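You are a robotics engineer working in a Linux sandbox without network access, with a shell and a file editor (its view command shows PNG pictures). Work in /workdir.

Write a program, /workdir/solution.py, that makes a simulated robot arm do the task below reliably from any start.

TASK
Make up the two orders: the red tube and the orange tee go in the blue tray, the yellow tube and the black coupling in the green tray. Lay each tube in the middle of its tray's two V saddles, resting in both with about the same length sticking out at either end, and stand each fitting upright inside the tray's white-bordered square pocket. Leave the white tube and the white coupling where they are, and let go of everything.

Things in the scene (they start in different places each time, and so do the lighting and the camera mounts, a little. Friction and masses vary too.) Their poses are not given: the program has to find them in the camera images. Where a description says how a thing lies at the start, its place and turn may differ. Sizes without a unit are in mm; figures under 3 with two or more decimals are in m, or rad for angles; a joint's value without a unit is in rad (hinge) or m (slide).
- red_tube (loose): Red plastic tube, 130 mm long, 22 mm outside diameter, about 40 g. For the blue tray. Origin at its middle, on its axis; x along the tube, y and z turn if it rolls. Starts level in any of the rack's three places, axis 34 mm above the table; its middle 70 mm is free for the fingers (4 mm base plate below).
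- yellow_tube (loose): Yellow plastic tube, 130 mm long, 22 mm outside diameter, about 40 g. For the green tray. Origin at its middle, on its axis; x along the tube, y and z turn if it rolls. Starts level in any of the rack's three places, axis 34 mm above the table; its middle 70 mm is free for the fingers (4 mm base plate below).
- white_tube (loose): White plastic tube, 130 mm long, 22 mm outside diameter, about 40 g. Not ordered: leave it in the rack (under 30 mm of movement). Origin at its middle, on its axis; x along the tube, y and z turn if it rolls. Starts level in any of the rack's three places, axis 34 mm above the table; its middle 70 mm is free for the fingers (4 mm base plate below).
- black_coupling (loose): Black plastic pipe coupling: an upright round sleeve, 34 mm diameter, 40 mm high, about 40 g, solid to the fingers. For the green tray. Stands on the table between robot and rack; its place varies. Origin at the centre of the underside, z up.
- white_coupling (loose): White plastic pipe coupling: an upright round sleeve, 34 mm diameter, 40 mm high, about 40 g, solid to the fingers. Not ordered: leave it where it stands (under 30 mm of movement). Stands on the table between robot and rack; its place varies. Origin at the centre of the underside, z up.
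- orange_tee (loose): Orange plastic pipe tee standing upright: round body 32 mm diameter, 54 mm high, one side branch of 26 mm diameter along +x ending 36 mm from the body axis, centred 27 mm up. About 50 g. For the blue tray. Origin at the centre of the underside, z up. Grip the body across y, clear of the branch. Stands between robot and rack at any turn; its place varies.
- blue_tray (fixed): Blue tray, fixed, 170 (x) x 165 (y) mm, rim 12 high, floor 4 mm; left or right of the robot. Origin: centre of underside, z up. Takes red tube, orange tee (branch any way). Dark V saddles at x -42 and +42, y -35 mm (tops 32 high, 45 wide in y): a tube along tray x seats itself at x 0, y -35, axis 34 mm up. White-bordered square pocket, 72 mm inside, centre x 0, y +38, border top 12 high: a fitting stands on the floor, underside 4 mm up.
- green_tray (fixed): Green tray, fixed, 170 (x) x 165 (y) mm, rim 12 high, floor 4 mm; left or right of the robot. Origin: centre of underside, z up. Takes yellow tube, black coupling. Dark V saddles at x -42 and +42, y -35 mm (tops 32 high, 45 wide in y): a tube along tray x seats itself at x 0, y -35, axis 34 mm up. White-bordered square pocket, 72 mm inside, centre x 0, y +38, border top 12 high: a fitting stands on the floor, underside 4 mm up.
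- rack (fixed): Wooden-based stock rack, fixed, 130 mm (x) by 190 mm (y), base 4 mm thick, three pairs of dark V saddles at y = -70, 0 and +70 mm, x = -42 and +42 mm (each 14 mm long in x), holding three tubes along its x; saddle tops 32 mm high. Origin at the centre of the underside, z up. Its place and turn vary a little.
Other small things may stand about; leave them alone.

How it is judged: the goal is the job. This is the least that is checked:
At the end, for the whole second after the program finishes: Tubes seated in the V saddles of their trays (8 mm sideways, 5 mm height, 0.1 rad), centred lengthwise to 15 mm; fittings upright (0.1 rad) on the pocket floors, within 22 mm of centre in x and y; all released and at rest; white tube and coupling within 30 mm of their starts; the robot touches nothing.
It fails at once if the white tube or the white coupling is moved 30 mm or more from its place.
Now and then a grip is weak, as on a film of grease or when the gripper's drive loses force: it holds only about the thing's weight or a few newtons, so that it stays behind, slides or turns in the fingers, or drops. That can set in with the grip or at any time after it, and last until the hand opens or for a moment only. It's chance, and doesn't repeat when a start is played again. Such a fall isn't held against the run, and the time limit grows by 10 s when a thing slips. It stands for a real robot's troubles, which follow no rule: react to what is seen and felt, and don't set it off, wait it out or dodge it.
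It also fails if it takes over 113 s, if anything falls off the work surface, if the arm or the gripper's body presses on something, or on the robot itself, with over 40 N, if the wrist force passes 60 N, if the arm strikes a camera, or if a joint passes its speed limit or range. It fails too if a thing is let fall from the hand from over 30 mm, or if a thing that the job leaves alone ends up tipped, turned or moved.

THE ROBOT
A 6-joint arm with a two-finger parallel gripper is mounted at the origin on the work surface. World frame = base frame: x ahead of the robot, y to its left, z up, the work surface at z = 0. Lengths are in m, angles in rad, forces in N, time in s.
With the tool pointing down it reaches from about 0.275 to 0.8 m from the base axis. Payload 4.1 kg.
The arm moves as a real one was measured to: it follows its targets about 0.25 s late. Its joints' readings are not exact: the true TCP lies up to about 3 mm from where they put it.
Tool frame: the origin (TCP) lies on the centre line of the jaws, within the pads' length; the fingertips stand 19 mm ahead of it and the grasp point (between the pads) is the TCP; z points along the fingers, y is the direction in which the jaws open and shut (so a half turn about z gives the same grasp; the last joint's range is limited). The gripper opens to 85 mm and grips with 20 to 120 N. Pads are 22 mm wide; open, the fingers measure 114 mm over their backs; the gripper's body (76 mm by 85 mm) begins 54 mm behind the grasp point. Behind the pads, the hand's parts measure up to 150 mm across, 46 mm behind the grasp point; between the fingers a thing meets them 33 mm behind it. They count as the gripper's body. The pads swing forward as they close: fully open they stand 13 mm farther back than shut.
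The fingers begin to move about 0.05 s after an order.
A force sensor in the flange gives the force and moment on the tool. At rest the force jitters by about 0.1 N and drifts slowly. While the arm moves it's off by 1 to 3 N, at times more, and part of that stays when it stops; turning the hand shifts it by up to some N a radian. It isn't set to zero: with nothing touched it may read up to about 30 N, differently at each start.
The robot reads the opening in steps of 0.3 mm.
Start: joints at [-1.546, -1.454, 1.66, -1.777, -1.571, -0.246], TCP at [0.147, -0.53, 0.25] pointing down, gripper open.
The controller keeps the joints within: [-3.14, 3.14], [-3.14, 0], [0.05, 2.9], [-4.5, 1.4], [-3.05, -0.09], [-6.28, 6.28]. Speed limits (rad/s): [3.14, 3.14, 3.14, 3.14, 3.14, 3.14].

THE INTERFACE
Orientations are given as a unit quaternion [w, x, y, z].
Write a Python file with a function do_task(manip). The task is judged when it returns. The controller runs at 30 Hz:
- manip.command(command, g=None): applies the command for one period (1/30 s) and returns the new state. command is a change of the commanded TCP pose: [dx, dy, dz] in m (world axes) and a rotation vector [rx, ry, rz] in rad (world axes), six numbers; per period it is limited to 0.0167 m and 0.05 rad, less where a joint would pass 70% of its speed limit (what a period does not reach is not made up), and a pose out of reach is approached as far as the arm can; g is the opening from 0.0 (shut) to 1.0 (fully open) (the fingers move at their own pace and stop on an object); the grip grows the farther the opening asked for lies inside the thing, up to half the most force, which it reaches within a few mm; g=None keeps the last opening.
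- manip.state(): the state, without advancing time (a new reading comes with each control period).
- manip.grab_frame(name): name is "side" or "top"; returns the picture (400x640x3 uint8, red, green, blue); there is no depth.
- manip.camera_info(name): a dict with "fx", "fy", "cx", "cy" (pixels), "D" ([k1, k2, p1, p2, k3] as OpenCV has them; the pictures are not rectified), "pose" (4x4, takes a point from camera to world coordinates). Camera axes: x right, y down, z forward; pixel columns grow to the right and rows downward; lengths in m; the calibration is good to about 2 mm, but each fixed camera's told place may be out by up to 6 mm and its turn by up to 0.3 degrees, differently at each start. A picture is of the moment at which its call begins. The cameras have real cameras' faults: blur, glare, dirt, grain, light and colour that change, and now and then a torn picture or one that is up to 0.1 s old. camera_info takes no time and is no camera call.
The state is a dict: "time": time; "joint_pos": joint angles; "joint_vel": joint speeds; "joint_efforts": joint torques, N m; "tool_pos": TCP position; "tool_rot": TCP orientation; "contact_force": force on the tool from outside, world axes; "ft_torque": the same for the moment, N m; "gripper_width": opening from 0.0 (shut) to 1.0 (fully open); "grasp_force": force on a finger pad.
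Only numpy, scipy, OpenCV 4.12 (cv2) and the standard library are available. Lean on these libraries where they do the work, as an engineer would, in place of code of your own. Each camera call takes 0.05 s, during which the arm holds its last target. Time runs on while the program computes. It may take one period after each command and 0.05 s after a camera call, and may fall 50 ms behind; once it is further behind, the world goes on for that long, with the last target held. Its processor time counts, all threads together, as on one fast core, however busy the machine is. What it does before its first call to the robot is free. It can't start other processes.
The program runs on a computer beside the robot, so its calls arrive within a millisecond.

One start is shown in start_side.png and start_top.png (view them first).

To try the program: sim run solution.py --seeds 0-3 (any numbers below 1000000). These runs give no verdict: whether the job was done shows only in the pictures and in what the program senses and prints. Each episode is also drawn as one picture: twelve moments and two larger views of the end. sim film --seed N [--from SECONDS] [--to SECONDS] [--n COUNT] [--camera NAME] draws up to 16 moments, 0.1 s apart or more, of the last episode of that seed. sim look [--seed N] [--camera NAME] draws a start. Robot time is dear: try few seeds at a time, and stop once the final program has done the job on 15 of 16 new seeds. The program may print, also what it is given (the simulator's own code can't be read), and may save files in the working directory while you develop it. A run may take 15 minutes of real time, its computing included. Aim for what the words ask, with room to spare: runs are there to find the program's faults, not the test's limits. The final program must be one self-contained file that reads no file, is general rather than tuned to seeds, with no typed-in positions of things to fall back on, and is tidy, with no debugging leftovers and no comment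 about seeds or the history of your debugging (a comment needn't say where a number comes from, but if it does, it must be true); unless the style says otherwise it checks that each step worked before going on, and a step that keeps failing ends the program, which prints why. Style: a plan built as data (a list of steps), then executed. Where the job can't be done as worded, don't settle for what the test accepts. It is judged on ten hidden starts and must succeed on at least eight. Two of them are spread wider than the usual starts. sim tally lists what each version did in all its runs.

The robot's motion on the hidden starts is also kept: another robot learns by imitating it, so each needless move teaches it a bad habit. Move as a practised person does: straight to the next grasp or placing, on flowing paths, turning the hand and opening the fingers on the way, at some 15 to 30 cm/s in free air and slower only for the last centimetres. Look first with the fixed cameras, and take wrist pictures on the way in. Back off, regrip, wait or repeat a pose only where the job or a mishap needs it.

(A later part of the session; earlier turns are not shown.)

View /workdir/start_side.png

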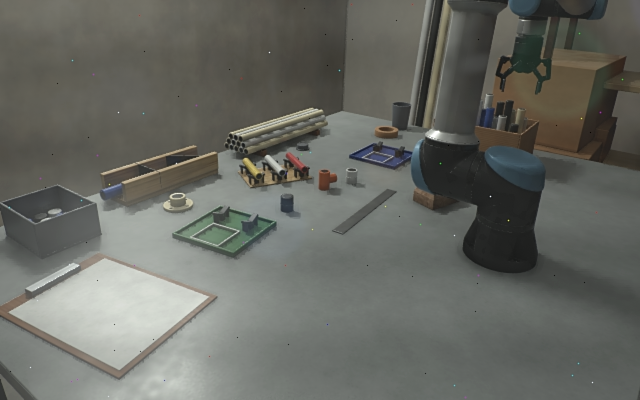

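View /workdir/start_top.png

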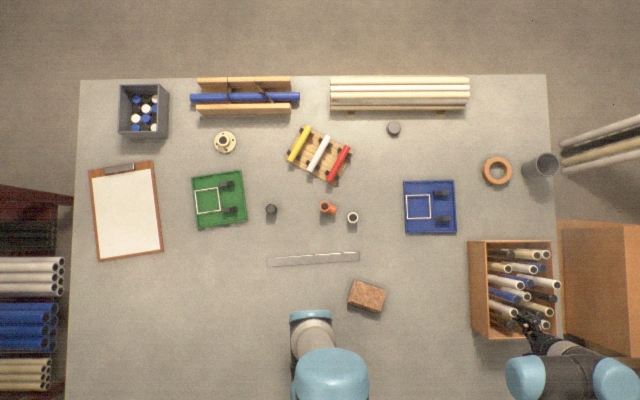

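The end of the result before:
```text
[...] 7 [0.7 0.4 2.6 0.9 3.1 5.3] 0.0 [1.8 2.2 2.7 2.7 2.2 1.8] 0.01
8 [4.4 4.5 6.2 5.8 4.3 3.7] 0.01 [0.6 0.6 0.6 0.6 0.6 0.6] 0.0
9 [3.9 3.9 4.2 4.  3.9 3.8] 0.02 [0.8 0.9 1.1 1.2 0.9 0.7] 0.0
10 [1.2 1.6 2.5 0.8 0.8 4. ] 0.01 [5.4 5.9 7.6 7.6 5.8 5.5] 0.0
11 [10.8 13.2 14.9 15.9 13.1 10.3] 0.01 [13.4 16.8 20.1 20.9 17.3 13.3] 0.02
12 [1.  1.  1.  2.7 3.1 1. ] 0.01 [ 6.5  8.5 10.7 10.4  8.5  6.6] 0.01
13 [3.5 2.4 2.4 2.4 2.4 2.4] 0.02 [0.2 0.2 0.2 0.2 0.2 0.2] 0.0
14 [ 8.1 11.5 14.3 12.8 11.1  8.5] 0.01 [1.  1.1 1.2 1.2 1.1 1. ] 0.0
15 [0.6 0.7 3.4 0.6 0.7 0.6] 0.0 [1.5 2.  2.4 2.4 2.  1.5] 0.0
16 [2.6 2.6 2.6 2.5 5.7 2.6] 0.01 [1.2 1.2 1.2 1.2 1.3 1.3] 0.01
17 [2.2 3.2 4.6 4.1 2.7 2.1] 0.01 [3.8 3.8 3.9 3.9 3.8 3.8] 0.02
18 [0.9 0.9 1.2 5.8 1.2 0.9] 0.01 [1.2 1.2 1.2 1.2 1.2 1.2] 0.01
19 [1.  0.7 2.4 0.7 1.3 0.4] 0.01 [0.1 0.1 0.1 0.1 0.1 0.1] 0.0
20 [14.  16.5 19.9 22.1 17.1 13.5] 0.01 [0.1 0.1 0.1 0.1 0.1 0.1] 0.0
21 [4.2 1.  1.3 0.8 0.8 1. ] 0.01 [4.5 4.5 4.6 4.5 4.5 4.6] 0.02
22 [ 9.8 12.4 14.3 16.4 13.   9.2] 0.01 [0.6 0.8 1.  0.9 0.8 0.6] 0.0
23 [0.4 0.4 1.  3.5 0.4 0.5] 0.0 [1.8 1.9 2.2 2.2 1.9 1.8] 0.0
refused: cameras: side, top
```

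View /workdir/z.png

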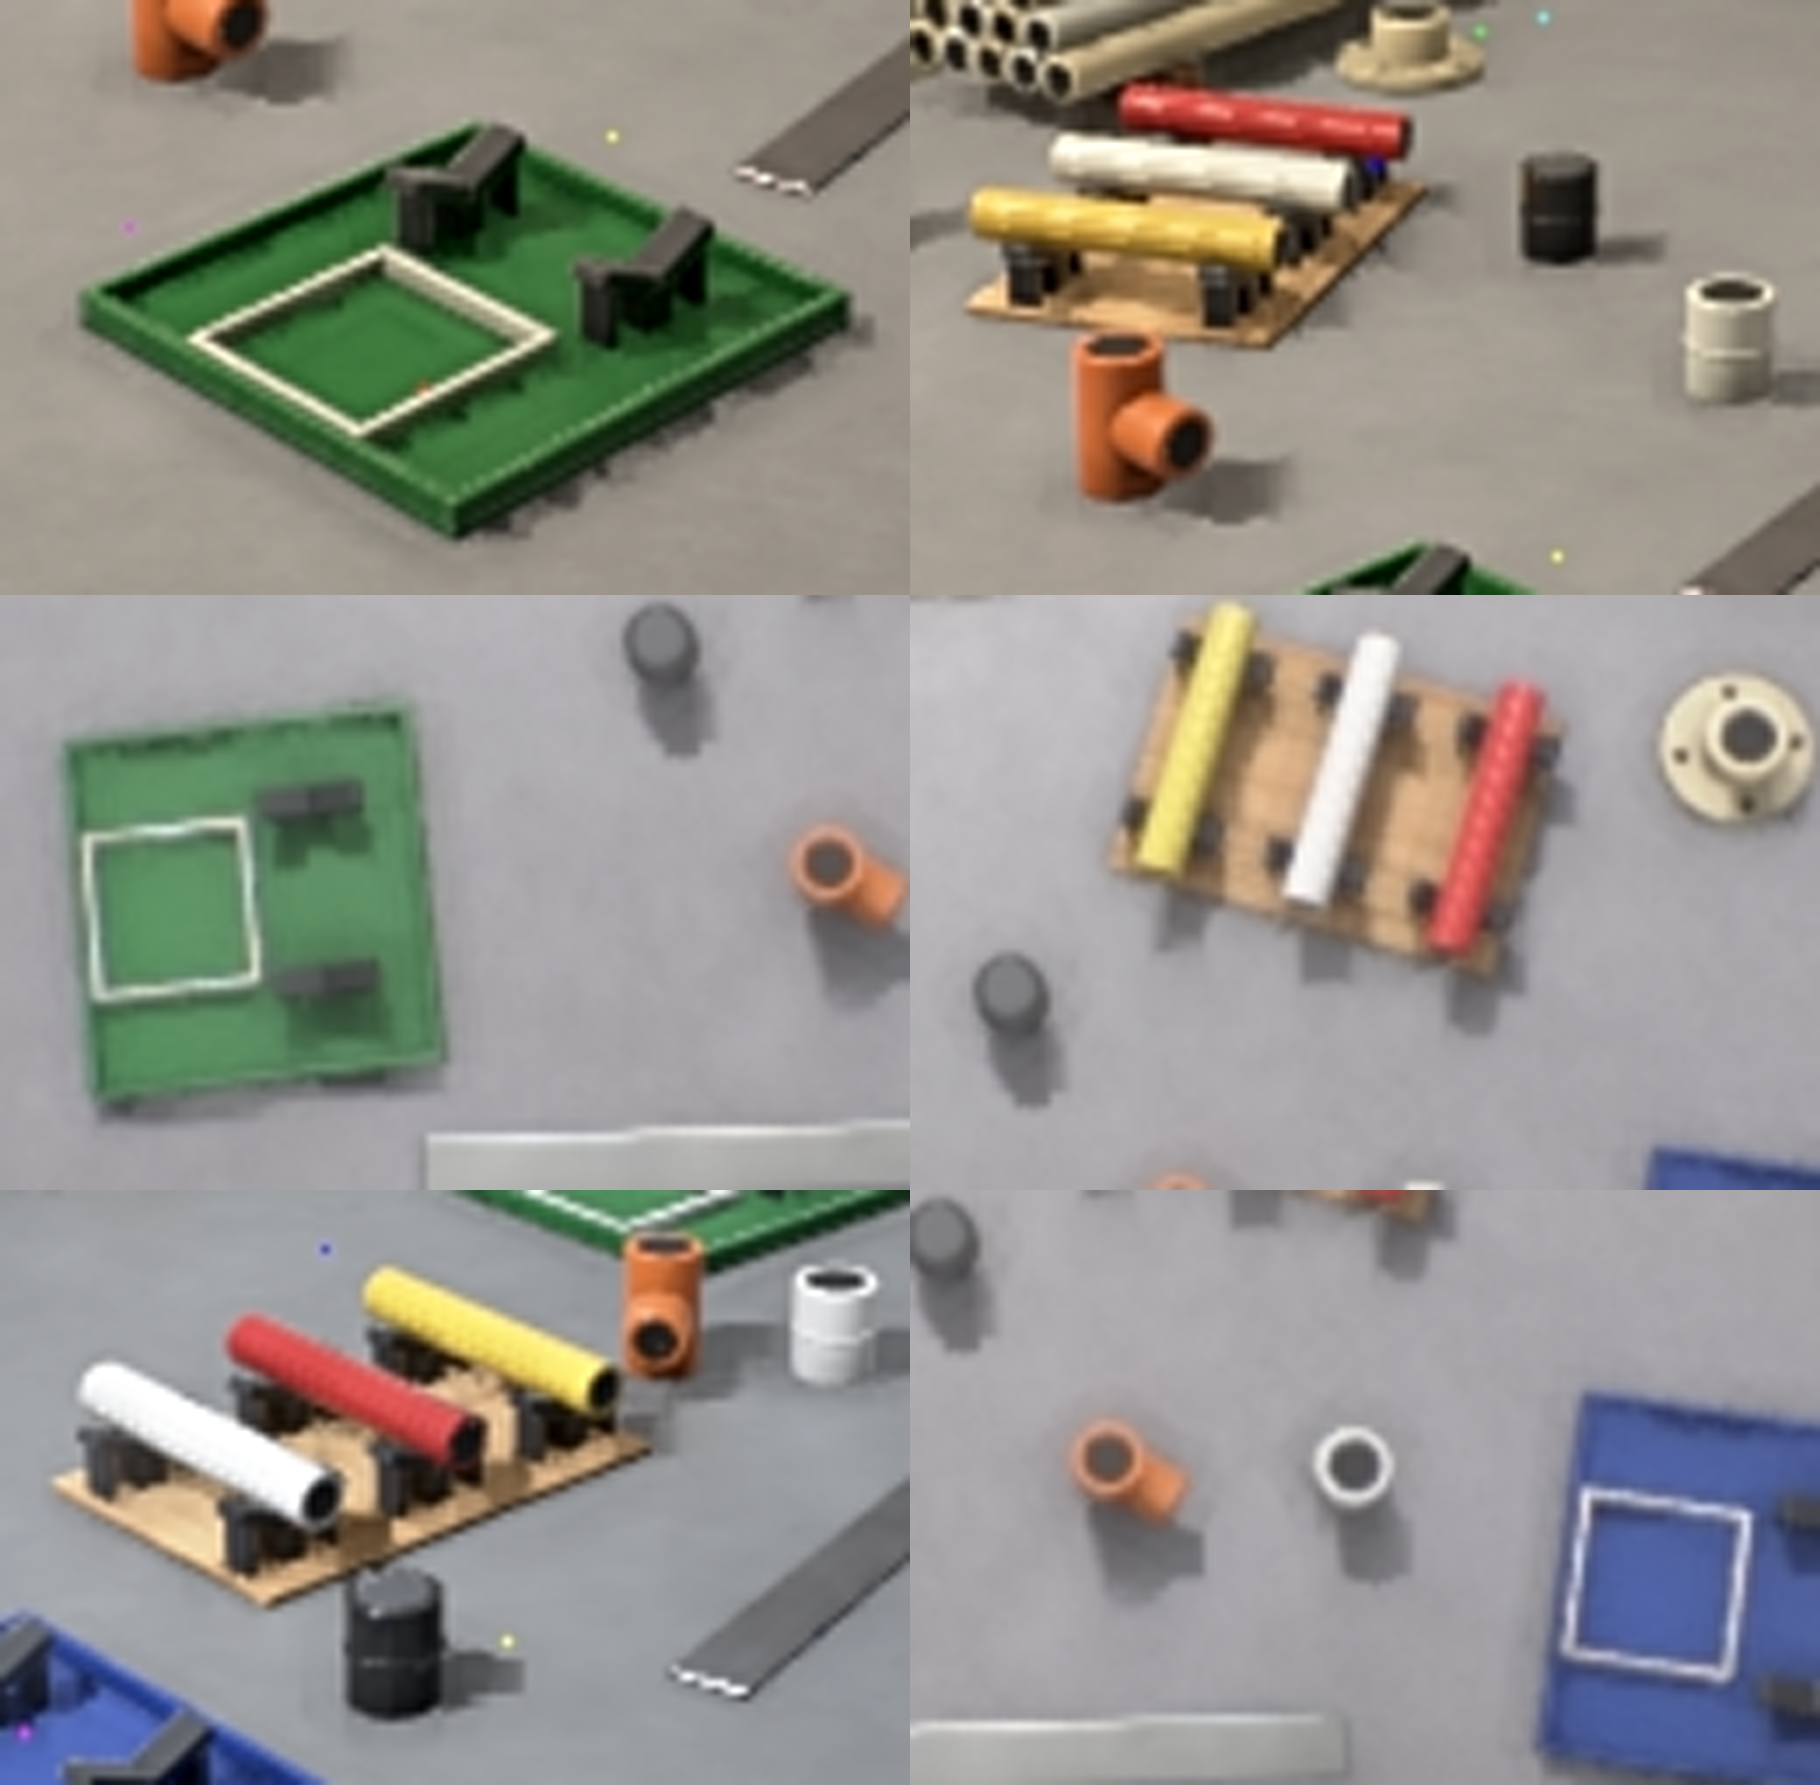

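```bash
cd /workdir; cat > vis.py <<'E'
"""Make up two orders of plumbing parts: a tube and a fitting for each of two trays.

Solid models of the things are fitted to both fixed cameras' pictures, a plan is
built as a list of steps, and each step is carried out and checked in turn.
Lengths are in m, angles in rad, forces in N and times in s.
"""
from dataclasses import dataclass, replace
from itertools import permutations, product

import cv2
import numpy as np
from scipy.ndimage import gaussian_filter1d
from scipy.optimize import least_squares
from scipy.spatial.transform import Rotation

cv2.setNumThreads(1)

ORDERS = {"red_tube": "blue_tray", "orange_tee": "blue_tray",
          "yellow_tube": "green_tray", "black_coupling": "green_tray"}

TUBE_RADIUS, TUBE_LENGTH = 0.011, 0.130
FLOOR = 0.004                               # tray floor and rack base
SEAT = np.array([0.0, -0.035, 0.034])       # a seated tube's middle, in its tray
POCKET = np.array([0.0, 0.038, FLOOR])      # middle of the pocket's floor
RACK_PLACES = (-0.070, 0.0, 0.070)
DIAMETER = {"tube": 0.022, "coupling": 0.034, "tee": 0.032}
HEIGHT = {"coupling": 0.040, "tee": 0.054}
X, Y, Z = np.eye(3)


class StepFailed(Exception):
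    """A step did not have its intended result."""


def turn(yaw):
    return Rotation.from_rotvec(yaw * Z)


def heading(vector):
    return float(np.arctan2(vector[1], vector[0]))


def wrap(angle, period=2 * np.pi):
    return (angle + period / 2) % period - period / 2


# ---------------------------------------------------------------- solid models
# A model is a list of solids. A solid is a list of convex pieces in drawing
# order, each (label, corner points, outward normal if it is a one-sided face).

def box(label, centre, size):
    return label, np.add(centre, np.array(list(product((-0.5, 0.5), repeat=3))) * size), None


def circle(centre, axis, radius):
    angles = np.linspace(0, 2 * np.pi, 16, endpoint=False)[:, None]
    return centre + radius * (np.cos(angles) * np.roll(axis, 1) + np.sin(angles) * np.roll(axis, 2))


def pipe(axis, start, end, radius):
    """A cylinder with a dark bore at both ends."""
    pieces = [("body", np.vstack([circle(s * axis, axis, radius) for s in (start, end)]), None)]
    for s, normal in ((start, -axis), (end, axis)):
        pieces += [("rim", circle(s * axis, axis, radius), normal),
                   ("bore", circle(s * axis, axis, 0.72 * radius), normal)]
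    return pieces


def saddles(y):
    solids = []
    for x in (-0.042, 0.042):
        halves = [[(x + dx, y + side * dy, z) for dx in (-0.007, 0.007)
                   for dy, z in ((0, FLOOR), (0, 0.020), (0.021, 0.032), (0.021, FLOOR))]
                  for side in (-1, 1)]
        solids.append([("saddle", np.array(half), None) for half in halves])
    return solids


def tray_model():
    plate = [box("body", (0, 0, 0.006), (0.170, 0.165, 0.012))]
    for side in (-0.038, 0.038):
        plate += [box("border", (side, POCKET[1], 0.008), (0.004, 0.080, 0.008)),
                  box("border", (0, POCKET[1] + side, 0.008), (0.080, 0.004, 0.008))]
    plate.append(box("body", (0, 0.0805, 0.006), (0.170, 0.004, 0.012)))
    return [plate] + saddles(SEAT[1])


def tee_model():
    body, branch = pipe(Z, -0.027, 0.027, 0.016), pipe(X, 0.0, 0.036, 0.013)
    return [branch[:1] + body + branch[3:]]


# Loose things are modelled about their middle, fixed ones about their underside.
MODELS = {
    "tube": [pipe(X, -TUBE_LENGTH / 2, TUBE_LENGTH / 2, TUBE_RADIUS)],
    "coupling": [pipe(Z, -0.020, 0.020, 0.017)],
    "tee": tee_model(),
    "tray": tray_model(),
    "rack": [[box("body", (0, 0, FLOOR / 2), (0.130, 0.190, FLOOR))]]
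            + [solid for y in RACK_PLACES for solid in saddles(y)],
}


@dataclass
class Thing:
    name: str
    pos: np.ndarray
    rot: Rotation

    @property
    def kind(self):
        return self.name.split("_")[-1]

    @property
    def colour(self):
        return self.name.split("_")[0]

    @property
    def yaw(self):
        return heading(self.rot.apply(X))

    @property
    def axis(self):
        return self.rot.apply(X if self.kind == "tube" else Z)

    def to_world(self, points):
        return self.pos + self.rot.apply(points)

    def to_local(self, points):
        return self.rot.apply(points - self.pos, inverse=True)

    def moved(self, twist):
        return Thing(self.name, self.pos + twist[:3], Rotation.from_rotvec(twist[3:]) * self.rot)


# --------------------------------------------------------------------- cameras

CELL = 0.003                                # grid of the bird's-eye maps
GRID = np.stack(np.meshgrid(np.arange(0.15, 0.86, CELL), np.arange(-0.62, 0.62, CELL),
                            indexing="ij"), axis=-1)
IN_REACH = np.abs(np.linalg.norm(GRID, axis=-1) - 0.535) < 0.285
# Colour: hue and its tolerance in degrees, and the chroma that counts as fully coloured.
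HUES = {"red": (358, 13, 0.30), "orange": (20, 11, 0.30), "yellow": (54, 15, 0.25),
        "green": (128, 40, 0.10), "blue": (228, 25, 0.16)}


class Camera:
    def __init__(self, info):
        self.matrix = np.array([[info["fx"], 0, info["cx"]], [0, info["fy"], info["cy"]], [0, 0, 1]])
        self.distortion = np.array(info["D"], float)
        self.told_pose = np.array(info["pose"], float)
        self.correct(np.zeros(6))

    def correct(self, twist):
        """Take the mount to be shifted and turned by twist from its told pose."""
        self.pos = self.told_pose[:3, 3] + twist[:3]
        inverse = (Rotation.from_rotvec(twist[3:]) * Rotation.from_matrix(self.told_pose[:3, :3])).inv()
        self.rvec, self.tvec = inverse.as_rotvec(), -inverse.apply(self.pos)

    def project(self, points):
        points = np.ascontiguousarray(points, float)
        pixels = cv2.projectPoints(points.reshape(-1, 3), self.rvec, self.tvec, self.matrix, self.distortion)[0]
        return pixels.reshape(points.shape[:-1] + (2,))

    def birds_eye(self, image, height):
        """Resample a picture on GRID, in the level plane at the given height."""
        rot = cv2.Rodrigues(self.rvec)[0]
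        cell_to_ray = np.column_stack([CELL * rot[:, 1], CELL * rot[:, 0],
                                       rot @ [*GRID[0, 0], height] + self.tvec])
        maps = cv2.initUndistortRectifyMap(self.matrix, self.distortion, np.linalg.inv(cell_to_ray),
                                           np.eye(3), GRID.shape[1::-1], cv2.CV_32FC1)
        return cv2.remap(image, *maps, cv2.INTER_LINEAR)


class View:
    """One camera's picture, cleaned and balanced so that the table is grey."""

    def __init__(self, camera, frames):
        self.camera = camera
        balanced = []
        for frame in frames:
            table = np.median(camera.birds_eye(frame, 0.0)[::4, ::4][IN_REACH[::4, ::4]], axis=0)
            balanced.append(cv2.transform(frame.astype(np.float32), np.diag(1 / np.maximum(table, 1))))
        a, b, c = balanced                  # the median of three drops a torn picture
        self.rgb = np.maximum(np.minimum(a, b), np.minimum(np.maximum(a, b), c))
        self.hue, saturation, self.value = cv2.split(
            cv2.cvtColor(cv2.GaussianBlur(self.rgb, (0, 0), 0.7), cv2.COLOR_RGB2HSV))
        self.chroma = saturation * self.value
        coarse = cv2.medianBlur(cv2.convertScaleAbs(self.value[::2, ::2], alpha=100), 21)
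        self.shade = self.value / np.maximum(cv2.resize(coarse, self.value.shape[::-1]), 5) * 100

    def likeness(self, colour):
        """How much each pixel looks like the colour, from 0 to 1."""
        if colour in HUES:
            hue, tolerance, full = HUES[colour]
            off = np.abs(self.hue - hue)
            off = np.minimum(off, 360 - off) / tolerance
            return np.clip(2.5 - 2 * off, 0, 1) * np.clip(1.5 * self.chroma / full - 0.5, 0, 1)
        return np.clip(1 - self.shade, 0, 1) * np.clip(2 - self.chroma / 0.12, 0, 1)


# --------------------------------------------------------------- model fitting

# Brightness counts less than colour, because shadows are not modelled.
FEATURES = np.array([[0.2, 0.2, 0.2], [1, -1, 0], [0, 1, -1]]).T
EDGE_BLUR = 0.75                            # pixels
SLIDE, PLANAR, FREE = (0, 1), (0, 1, 5), (0, 1, 2, 3, 4, 5)


def outlines(camera, thing, solid):
    """The labelled polygons as which a solid of the thing appears."""
    eye = thing.to_local(camera.pos)
    pieces = [piece for piece in solid if piece[2] is None or (eye - piece[1][0]) @ piece[2] > 0]
    pixels = camera.project(thing.to_world(np.vstack([piece[1] for piece in pieces])))
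    result = []
    for label, corners, _ in pieces:
        own, pixels = pixels[:len(corners)], pixels[len(corners):]
        hull = cv2.convexHull(own.astype(np.float32), returnPoints=False)[:, 0]
        result.append(((thing.name, label), own[hull]))
    return result


def silhouette(view, things, margin=0):
    mask = np.zeros(view.value.shape, np.uint8)
    for thing in things:
        for solid in MODELS[thing.kind]:
            for _, polygon in outlines(view.camera, thing, solid):
                cv2.fillConvexPoly(mask, np.round(polygon * 16).astype(np.int32), 1, shift=4)
    return cv2.dilate(mask, cv2.getStructuringElement(cv2.MORPH_ELLIPSE, (2 * margin + 1,) * 2))


def paint(layers, polygons, pixels):
    """Lay soft-edged polygons over layers, a dict of each label's share of each pixel."""
    for label, polygon in polygons:
        edges = np.roll(polygon, -1, axis=0) - polygon
        normals = edges[:, ::-1] * (1, -1) / (np.hypot(*edges.T)[:, None] + 1e-9)
        outside = (normals @ pixels - (normals * polygon).sum(axis=1)[:, None]).max(axis=0)
        clear = 0.5 + 0.5 * np.tanh(outside / EDGE_BLUR)
        layers = {key: share * clear for key, share in layers.items()}
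        layers[label] = layers.get(label, 0) + 1 - clear
    return layers


class Patch:
    """The pixels around some poses of one thing, and what else is known to show in them."""

    def __init__(self, view, poses, scene, margin=3):
        self.camera, thing = view.camera, poses[0]
        found = cv2.findNonZero(silhouette(view, poses, margin))
        spots = np.zeros((1, 2), int) if found is None else found[:, 0]
        self.pixels = np.ascontiguousarray(spots.T, float)
        self.features = view.rgb[spots[:, 1], spots[:, 0]] @ FEATURES
        behind, before = [], []
        for other in scene:
            for index, solid in enumerate(MODELS[other.kind] if other.name != thing.name else []):
                polygons = [(label, p) for label, p in outlines(self.camera, other, solid)
                            if (p.max(axis=0) > spots.min(axis=0)).all() and (p.min(axis=0) < spots.max(axis=0)).all()]
                depth = self.depth(other, index)
                (behind if depth >= self.depth(thing, 0) else before).append((depth, polygons))
        ones = np.ones(len(spots))
        u, v = (spots - spots.mean(axis=0)).T / 10
        self.backdrop = paint({"table": ones, "u": u, "v": v},
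                              [p for _, ps in sorted(behind, key=lambda item: -item[0]) for p in ps], self.pixels)
        self.visible = paint({"open": ones}, [p for _, ps in before for p in ps], self.pixels)["open"]

    def depth(self, thing, index):
        """Drawing order: plates lie under everything and tubes lie over their saddles."""
        if index == 0 and thing.kind in ("tray", "rack"):
            return np.inf
        middle = thing.to_world(MODELS[thing.kind][index][0][1].mean(axis=0))
        return np.linalg.norm(middle - self.camera.pos) - (0.045 if thing.kind == "tube" else 0)

    def residual(self, thing):
        """What the model leaves unexplained when each of its labels takes its best colour."""
        polygons = [p for solid in MODELS[thing.kind] for p in outlines(self.camera, thing, solid)]
        shares = np.array(list(paint(self.backdrop, polygons, self.pixels).values())) * self.visible
        seen = self.features * self.visible[:, None]
        colours = np.linalg.solve(shares @ shares.T + 1e-3 * np.eye(len(shares)), shares @ seen)
        error = shares.T @ colours - seen
        return (error / (1 + (error ** 2).sum(axis=1, keepdims=True) / 0.15 ** 2) ** 0.25).ravel()


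def fit(views, thing, scene, freedoms, margin=3):
    """Refine a pose, in the given degrees of freedom, to explain the views best."""
    patches = [Patch(view, [thing], scene, margin) for view in views]
    basis = np.diag([0.003] * 3 + [0.1] * 3)[list(freedoms)]

    def residual(x):
        moved = thing.moved(x @ basis)
        return np.concatenate([patch.residual(moved) for patch in patches] + [0.01 * x])

    return thing.moved(least_squares(residual, np.zeros(len(basis)), ftol=1e-3, max_nfev=12).x @ basis)


# -------------------------------------------------------------- finding things

def peaks(score, count, spacing=0.03):
    """Grid cells of the highest separate maxima of a bird's-eye map."""
    score = np.where(IN_REACH, score, -9).astype(np.float32)
    cells = []
    for _ in range(count):
        column, row = cv2.minMaxLoc(score)[3]
        cells.append((row, column))
        cv2.circle(score, (column, row), round(spacing / CELL), -9, -1)
    return cells


def footprint_filter(kind, rot):
    """A kernel giving the mean inside a thing's footprint less the mean just around it."""
    pieces = [rot.apply(corners)[:, 1::-1] / CELL for label, corners, _ in MODELS[kind][0] if label == "body"]
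    half = int(max(np.abs(piece).max() for piece in pieces)) + 5
    inside = np.zeros((2 * half + 1,) * 2, np.uint8)
    for piece in pieces:
        cv2.fillConvexPoly(inside, cv2.convexHull(np.round((piece + half) * 16).astype(np.int32)), 1, shift=4)
    around = cv2.dilate(inside, np.ones((7, 7), np.uint8)) - inside
    return (inside / inside.sum() - around / around.sum()).astype(np.float32)


def search(top, name, height, yaws, count=1, lean=Rotation.identity(), allowed=True):
    """The best matches of a thing's colour and footprint, as (score, thing)."""
    colour, kind = name.split("_")
    ground = top.camera.birds_eye(top.likeness(colour), height)
    rots = [turn(yaw) * lean for yaw in yaws]
    scores = np.array([cv2.filter2D(ground, -1, footprint_filter(kind, rot)) for rot in rots])
    best = scores.max(axis=0) * allowed
    return [(best[cell], Thing(name, np.array([*GRID[cell], height]), rots[scores[:, cell[0], cell[1]].argmax()]))
            for cell in peaks(best, count)]


def covered(thing, half_size):
    """The cells of GRID within a rectangle about a thing."""
    local = (GRID - thing.pos[:2]) @ turn(thing.yaw).as_matrix()[:2, :2]
    return (np.abs(local[..., 0]) < half_size[0]) & (np.abs(local[..., 1]) < half_size[1])


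def evidence(view, things):
    """For each pose of one thing, how much of its silhouette has the thing's colour."""
    likeness = view.likeness(things[0].colour)
    return np.array([cv2.mean(likeness, silhouette(view, [thing]))[0] for thing in things])


def require(score, least, name):
    if score < least:
        raise StepFailed(f"cannot see the {name} (match {score:.2f})")


def find_tray(top, name):
    (score, tray), = search(top, name, 0.010, np.arange(0, np.pi / 2, np.pi / 18))
    require(score, 0.3, name)
    turns = [tray.moved(np.array([0, 0, -0.010, 0, 0, k * np.pi / 2])) for k in range(4)]
    patch = Patch(top, turns, [])
    tray = min(turns, key=lambda pose: np.sum(patch.residual(pose) ** 2))
    return fit([top], tray, [], PLANAR)


def find_stock(top):
    """The rack and its three tubes."""
    tubes = []
    for name in ("red_tube", "yellow_tube"):
        (score, tube), = search(top, name, SEAT[2], np.arange(-np.pi / 2, np.pi / 2, np.pi / 18))
        require(score, 0.3, name)
        tubes.append(fit([top], tube, [], PLANAR))
    red, yellow = tubes
    rot = turn(red.yaw + wrap(yellow.yaw - red.yaw, np.pi) / 2)
    middle, across = (red.pos + yellow.pos) / 2, rot.apply(Y) * RACK_PLACES[2]
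    if np.linalg.norm(red.pos - yellow.pos) > 1.5 * RACK_PLACES[2]:
        layouts = [(middle, middle)]
    else:
        layouts = [(middle + 0.5 * side * across, middle + 1.5 * side * across) for side in (-1, 1)]
    layouts = [(Thing("rack", centre * (1, 1, 0), rot), Thing("white_tube", spare, rot)) for centre, spare in layouts]
    wood = top.rgb[..., 0] - top.rgb[..., 2]
    rack, white = max(layouts, key=lambda layout: cv2.mean(wood, silhouette(top, layout[:1]))[0])
    rack = fit([top], rack, [red, yellow, white], PLANAR)
    return [rack] + [fit([top], tube, [rack], PLANAR) for tube in (red, yellow, white)]


def align_side(side, things):
    """Turn the side camera so that the things, as found from above, fall on their colours."""
    reach, total = 12, 0
    for thing in things:
        mask = silhouette(side, [thing])
        u, v, width, height = cv2.boundingRect(mask)
        if width:
            area = np.pad(side.likeness(thing.colour), reach)[v:v + height + 2 * reach, u:u + width + 2 * reach]
            shape = mask[v:v + height, u:u + width].astype(np.float32)
            total = total + cv2.matchTemplate(area, shape / shape.sum(), cv2.TM_CCORR)
    du, dv = (np.array(cv2.minMaxLoc(total)[3]) - reach) / side.camera.matrix[0, 0]
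    side.camera.correct(np.r_[0, 0, 0, side.camera.told_pose[:3, :3] @ (dv, -du, 0)])


def find_white_coupling(top, allowed):
    """It shows from above as a dark bore in a ring that is brighter than the table around."""
    ground = top.camera.birds_eye(top.value - top.chroma, HEIGHT["coupling"])
    radius = np.hypot(*np.mgrid[-12:13, -12:13]) * CELL

    def mean(inner, outer):
        ring = ((radius >= inner) & (radius < outer)).astype(np.float32)
        return cv2.filter2D(ground, -1, ring / ring.sum())

    bore, rim, around = mean(0, 0.009), mean(0.013, 0.017), mean(0.022, 0.034)
    table = top.camera.birds_eye(top.value / np.maximum(top.shade, 1e-3), HEIGHT["coupling"])
    tint = cv2.blur(top.camera.birds_eye(top.chroma, HEIGHT["coupling"]), (15, 15))
    score = (rim - bore + rim - around) / np.maximum(table, 0.3) - 2 * tint
    cell, c2 = peaks(score * allowed, 2)
    DBG.append(('wc',score[cell],score[c2]))
    return Thing("white_coupling", np.array([*GRID[cell], HEIGHT["coupling"] / 2]), turn(0))


def confirmed(matches, side):
    """Of the matches found from above, the one that the side camera bears out best."""
    scores, things = zip(*matches)
    scores = np.sqrt(np.maximum(scores, 0)) * (evidence(side, things) + 0.1)
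    DBG.append((things[0].name,*np.sort(scores)[::-1][:2],matches[scores.argmax()][0],scores.argmax()))
    require(scores.max(), 0.08, things[0].name)
    return things[scores.argmax()]


def reconcile(cameras, things, pixels):
    """Adjust both mounts, within their tolerances, and the things' places until the views agree."""
    mount_spread = np.array([0.003] * 3 + [0.002] * 3)
    places = np.array([thing.pos for thing in things])
    pixel_spread = np.array([[0.5 if thing.kind in ("coupling", "rack") else 0.25] for thing in things])

    def apply(x):
        for camera, twist in zip(cameras, x[:12].reshape(2, 6)):
            camera.correct(twist * mount_spread)
        return places + 0.003 * np.pad(x[12:].reshape(-1, 2), ((0, 0), (0, 1)))

    def residual(x):
        points = apply(x)
        errors = np.ravel([(camera.project(points) - seen) / pixel_spread for camera, seen in zip(cameras, pixels)])
        return np.r_[x[:12], errors / (1 + errors ** 2 / 4) ** 0.3]

    x=least_squares(residual, np.zeros(12 + 2 * len(things)), ftol=1e-4).x
    points = apply(x)
    RES.append((x[:12]*np.tile(mount_spread,2),np.array([camera.project(points) - seen for camera, seen in zip(cameras, pixels)]),points-places))
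    return {thing.name: replace(thing, pos=point) for thing, point in zip(things, points)}

DBG=[];RES=[]
def survey(top, side):
    """Find everything as it stands at the start; gives a dict of things by name."""
    trays = [find_tray(top, name) for name in ("blue_tray", "green_tray")]
    rack, *tubes = find_stock(top)
    align_side(side, trays + tubes[:2])
    bare = ~(covered(rack, (0.070, 0.100)) | covered(trays[0], (0.09, 0.09)) | covered(trays[1], (0.09, 0.09)))
    things = trays + [rack] + tubes
    tee = confirmed(search(top, "orange_tee", HEIGHT["tee"] / 2, np.arange(12) * np.pi / 6, 4, allowed=bare), side)
    things.append(fit([top], tee, things, PLANAR))
    bare &= ~covered(things[-1], (0.025, 0.025))
    things.append(fit([top], find_white_coupling(top, bare), things, SLIDE))
    bare &= ~covered(things[-1], (0.025, 0.025))
    black = confirmed(search(top, "black_coupling", HEIGHT["coupling"] / 2, [0], 10, allowed=bare), side)
    things.append(fit([top], fit([top, side], black, things, SLIDE), things, SLIDE, margin=2))
    beside = [fit([side], thing, things, SLIDE) for thing in things]
    pixels = [view.camera.project([thing.pos for thing in seen]) for view, seen in ((top, things), (side, beside))]
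    return reconcile([top.camera, side.camera], things, pixels)
E
cat > tv.py <<'E'
import os; os.environ['OPENBLAS_NUM_THREADS']='1'
import pickle,sys,time,numpy as np,cv2
import vis as V
np.set_printoptions(precision=2,suppress=True,linewidth=200)
T=[];S=[]
for s in range(int(sys.argv[1]),int(sys.argv[2])):
    d=pickle.load(open(f'data/s{s}.pkl','rb'));t=time.process_time()
    vs=[V.View(V.Camera(d['info'][c]),d[c][:3]) for c in('top','side')]
    V.DBG.clear()
    try: sc=V.survey(*vs)
    except V.StepFailed as e: print(s,e);sc={}
    print(s,'%.2fs'%(time.process_time()-t),[(x[0][:2],np.array(x[1:],float).round(2).tolist()) for x in V.DBG],'shift',V.RES[-1][2].mean(0)[:2]*1e3,'maxres',np.abs(V.RES[-1][1]).max((0,2)))
    for v,c,L,b in zip(vs,('top','side'),(T,S),((150,100),(130,110))):
        im=cv2.resize(d[c][0][b[1]:b[1]+200,b[0]:b[0]+330,::-1],None,fx=2,fy=2,interpolation=cv2.INTER_CUBIC)
        for th in sc.values():
            for so in V.MODELS[th.kind]:
                for l,p in V.outlines(v.camera,th,so):
                    if l[1] in('body','saddle'):cv2.polylines(im,[np.round(((p-b+.5)*2-.5)*16).astype(np.int32)],True,(255,0,255) if th.colour!='black' else (0,255,255),1,cv2.LINE_AA,4)
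        cv2.putText(im,str(s),(5,25),0,0.8,(0,255,255),2);L.append(im)
r=np.array([x[1] for x in V.RES]);print(list(sc));print('mean',r.mean(0).transpose(0,2,1));print('std',r.std(0).transpose(0,2,1))
print('cam',np.std([x[0] for x in V.RES],0)*1e3,np.mean([x[0] for x in V.RES],0)*1e3)
for n,L in(('top',T),('side',S)):
  for b in range(len(L)//12): cv2.imwrite(f'm_{n}{b}.png',np.vstack([np.hstack(L[12*b+i:12*b+i+3]) for i in range(0,12,3)]))
E
python3 tv.py 0 24
```

View /workdir/m_top0.png

```text
0 0.75s [('or', [0.71, 0.69, 0.55, 3.0]), ('wc', [0.73, 0.66]), ('bl', [0.13, 0.1, 0.2, 1.0])] shift [-4.16 -1.42] maxres [0.22 0.41 0.32 0.08 0.19 0.42 0.4  1.29 0.35]
1 0.70s [('or', [0.82, 0.5, 0.67, 0.0]), ('wc', [0.69, 0.34]), ('bl', [0.18, 0.18, 0.19, 0.0])] shift [-0.26 -4.46] maxres [0.01 0.04 0.2  0.   0.14 0.36 0.26 0.38 3.67]
2 0.74s [('or', [0.78, 0.6, 0.73, 0.0]), ('wc', [1.03, 0.95]), ('bl', [0.21, 0.19, 0.23, 4.0])] shift [ 1.11 -0.32] maxres [0.1  0.25 0.13 0.05 0.1  0.44 0.21 0.81 5.33]
3 0.70s [('or', [0.73, 0.52, 0.67, 0.0]), ('wc', [0.61, 0.48]), ('bl', [0.29, 0.23, 0.2, 7.0])] shift [-0.22  1.61] maxres [1.46 0.28 0.2  0.14 0.47 1.17 0.21 0.29 0.09]
4 0.64s [('or', [0.81, 0.38, 0.71, 0.0]), ('wc', [0.75, 0.47]), ('bl', [0.28, 0.12, 0.19, 1.0])] shift [1.12 0.87] maxres [0.14 0.11 0.12 0.09 0.09 0.5  0.11 0.21 0.14]
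5 0.62s [('or', [0.75, 0.42, 0.67, 0.0]), ('wc', [0.48, 0.39]), ('bl', [0.22, 0.16, 0.14, 9.0])] shift [ 0.87 -1.09] maxres [0.18 0.09 0.08 0.09 0.08 0.31 0.11 0.1  0.29]
6 0.70s [('or', [0.68, 0.51, 0.67, 0.0]), ('wc', [0.73, 0.26]), ('bl', [0.23, 0.16, 0.16, 2.0])] shift [1.79 2.16] maxres [0.11 0.12 0.11 0.13 0.1  0.19 2.11 0.27 0.17]
7 0.75s [('or', [0.83, 0.48, 0.76, 0.0]), ('wc', [0.9, 0.75]), ('bl', [0.19, 0.19, 0.21, 3.0])] shift [1.81 1.41] maxres [0.35 0.08 0.12 0.09 0.16 0.28 0.24 1.16 2.7 ]
8 0.61s [('or', [0.78, 0.52, 0.69, 0.0]), ('wc', [0.78, 0.29]), ('bl', [0.26, 0.12, 0.18, 1.0])] shift [-1.66 -2.29] maxres [0.14 0.1  0.06 0.09 0.08 0.23 0.13 0.12 0.13]
9 0.68s [('or', [0.6, 0.34, 0.48, 0.0]), ('wc', [0.58, 0.39]), ('bl', [0.25, 0.17, 0.16, 4.0])] shift [-2.85  1.37] maxres [0.3  0.17 0.22 0.22 0.18 0.3  0.2  0.39 0.24]
10 0.61s [('or', [0.8, 0.43, 0.7, 0.0]), ('wc', [0.98, 0.67]), ('bl', [0.29, 0.12, 0.2, 0.0])] shift [0.34 1.65] maxres [0.11 0.09 0.19 0.05 0.01 0.22 0.12 0.61 0.3 ]
11 0.71s [('or', [0.49, 0.36, 0.49, 0.0]), ('wc', [0.51, 0.19]), ('bl', [0.19, 0.06, 0.13, 0.0])] shift [ 6.43 -0.22] maxres [0.3  0.08 0.22 0.12 0.33 0.04 0.25 0.26 0.13]
12 0.70s [('or', [0.76, 0.6, 0.75, 0.0]), ('wc', [0.66, 0.64]), ('bl', [0.28, 0.17, 0.18, 6.0])] shift [1.45 1.06] maxres [0.16 0.3  0.18 0.27 0.12 0.36 0.16 0.07 0.23]
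13 0.72s [('or', [0.79, 0.64, 0.73, 0.0]), ('wc', [1.02, 0.53]), ('bl', [0.28, 0.16, 0.17, 6.0])] shift [-1.94 -3.66] maxres [0.22 0.08 0.22 0.24 0.23 0.18 0.24 0.93 0.21]
14 0.71s [('or', [0.6, 0.46, 0.7, 0.0]), ('wc', [1.02, 0.66]), ('bl', [0.27, 0.18, 0.16, 8.0])] shift [ 1.59 -0.32] maxres [0.23 0.22 0.23 0.1  0.39 0.67 0.12 0.8  4.11]
15 0.67s [('or', [0.37, 0.3, 0.65, 0.0]), ('wc', [0.87, 0.69]), ('bl', [0.2, 0.18, 0.23, 0.0])] shift [-1.29 -0.38] maxres [0.06 0.23 0.59 0.12 0.17 0.4  0.29 1.39 2.4 ]
16 0.66s [('or', [0.67, 0.51, 0.69, 0.0]), ('wc', [0.8, 0.28]), ('bl', [0.29, 0.19, 0.17, 4.0])] shift [4.23 0.23] maxres [0.13 0.11 0.06 0.03 0.16 0.51 0.26 0.25 0.21]
17 0.76s [('or', [0.88, 0.48, 0.74, 0.0]), ('wc', [0.75, 0.56]), ('bl', [0.22, 0.1, 0.19, 6.0])] shift [ 1.82 -2.12] maxres [0.08 0.21 0.07 0.06 0.17 0.42 0.07 0.97 2.94]
18 0.65s [('or', [0.7, 0.48, 0.64, 0.0]), ('wc', [0.51, 0.31]), ('bl', [0.15, 0.12, 0.1, 7.0])] shift [-0.41  0.84] maxres [0.14 0.11 0.12 0.11 0.12 0.72 0.16 0.22 0.26]
19 0.71s [('or', [0.67, 0.45, 0.69, 0.0]), ('wc', [0.89, 0.69]), ('bl', [0.23, 0.21, 0.18, 3.0])] shift [ 1.27 -0.66] maxres [0.07 0.11 0.21 0.07 0.17 1.62 0.23 0.36 0.11]
20 0.69s [('or', [0.85, 0.44, 0.71, 0.0]), ('wc', [0.92, 0.18]), ('bl', [0.19, 0.13, 0.18, 1.0])] shift [2.89 1.24] maxres [0.33 0.05 0.18 0.03 0.22 0.08 0.11 0.08 1.12]
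21 0.70s [('or', [0.67, 0.57, 0.67, 0.0]), ('wc', [1.3, 0.59]), ('bl', [0.22, 0.22, 0.24, 3.0])] shift [-6.56 -3.57] maxres [0.17 0.32 0.33 0.15 0.08 0.12 1.12 0.29 1.59]
22 0.72s [('or', [0.71, 0.46, 0.67, 0.0]), ('wc', [0.65, 0.53]), ('bl', [0.19, 0.18, 0.23, 0.0])] shift [-1.13 -0.22] maxres [0.3  0.13 0.23 0.21 0.2  0.91 0.14 0.58 0.6 ]
23 0.67s [('or', [0.64, 0.56, 0.74, 0.0]), ('wc', [0.77, 0.35]), ('bl', [0.24, 0.14, 0.28, 0.0])] shift [-0.66  1.45] maxres [0.3  0.08 0.37 0.12 0.19 1.36 0.08 0.24 3.24]
['blue_tray', 'green_tray', 'rack', 'red_tube', 'yellow_tube', 'white_tube', 'orange_tee', 'white_coupling', 'black_coupling']
mean [[[-0.02 -0.02 -0.05 -0.03  0.03  0.15 -0.03  0.    0.  ]
  [-0.02 -0.01 -0.01  0.   -0.03  0.02  0.01  0.18 -0.1 ]]

 [[ 0.1   0.04  0.03  0.02  0.   -0.06  0.06 -0.18  0.67]
  [-0.05 -0.04 -0.09 -0.07  0.11  0.44 -0.02 -0.11 -0.13]]]
std [[[0.1  0.1  0.12 0.06 0.1  0.15 0.1  0.12 0.57]
  [0.16 0.13 0.1  0.07 0.11 0.14 0.14 0.51 0.32]]

 [[0.32 0.14 0.11 0.09 0.11 0.31 0.5  0.36 1.49]
  [0.13 0.1  0.19 0.09 0.14 0.42 0.43 0.45 1.12]]]
cam [1.52 1.09 0.96 0.7  0.89 0.9  1.52 1.09 2.37 1.26 1.22 1.08] [ 0.23 -0.14 -0.62 -0.19 -0.07  0.42 -0.23  0.14  0.52 -0.43  0.48 -0.49]
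```

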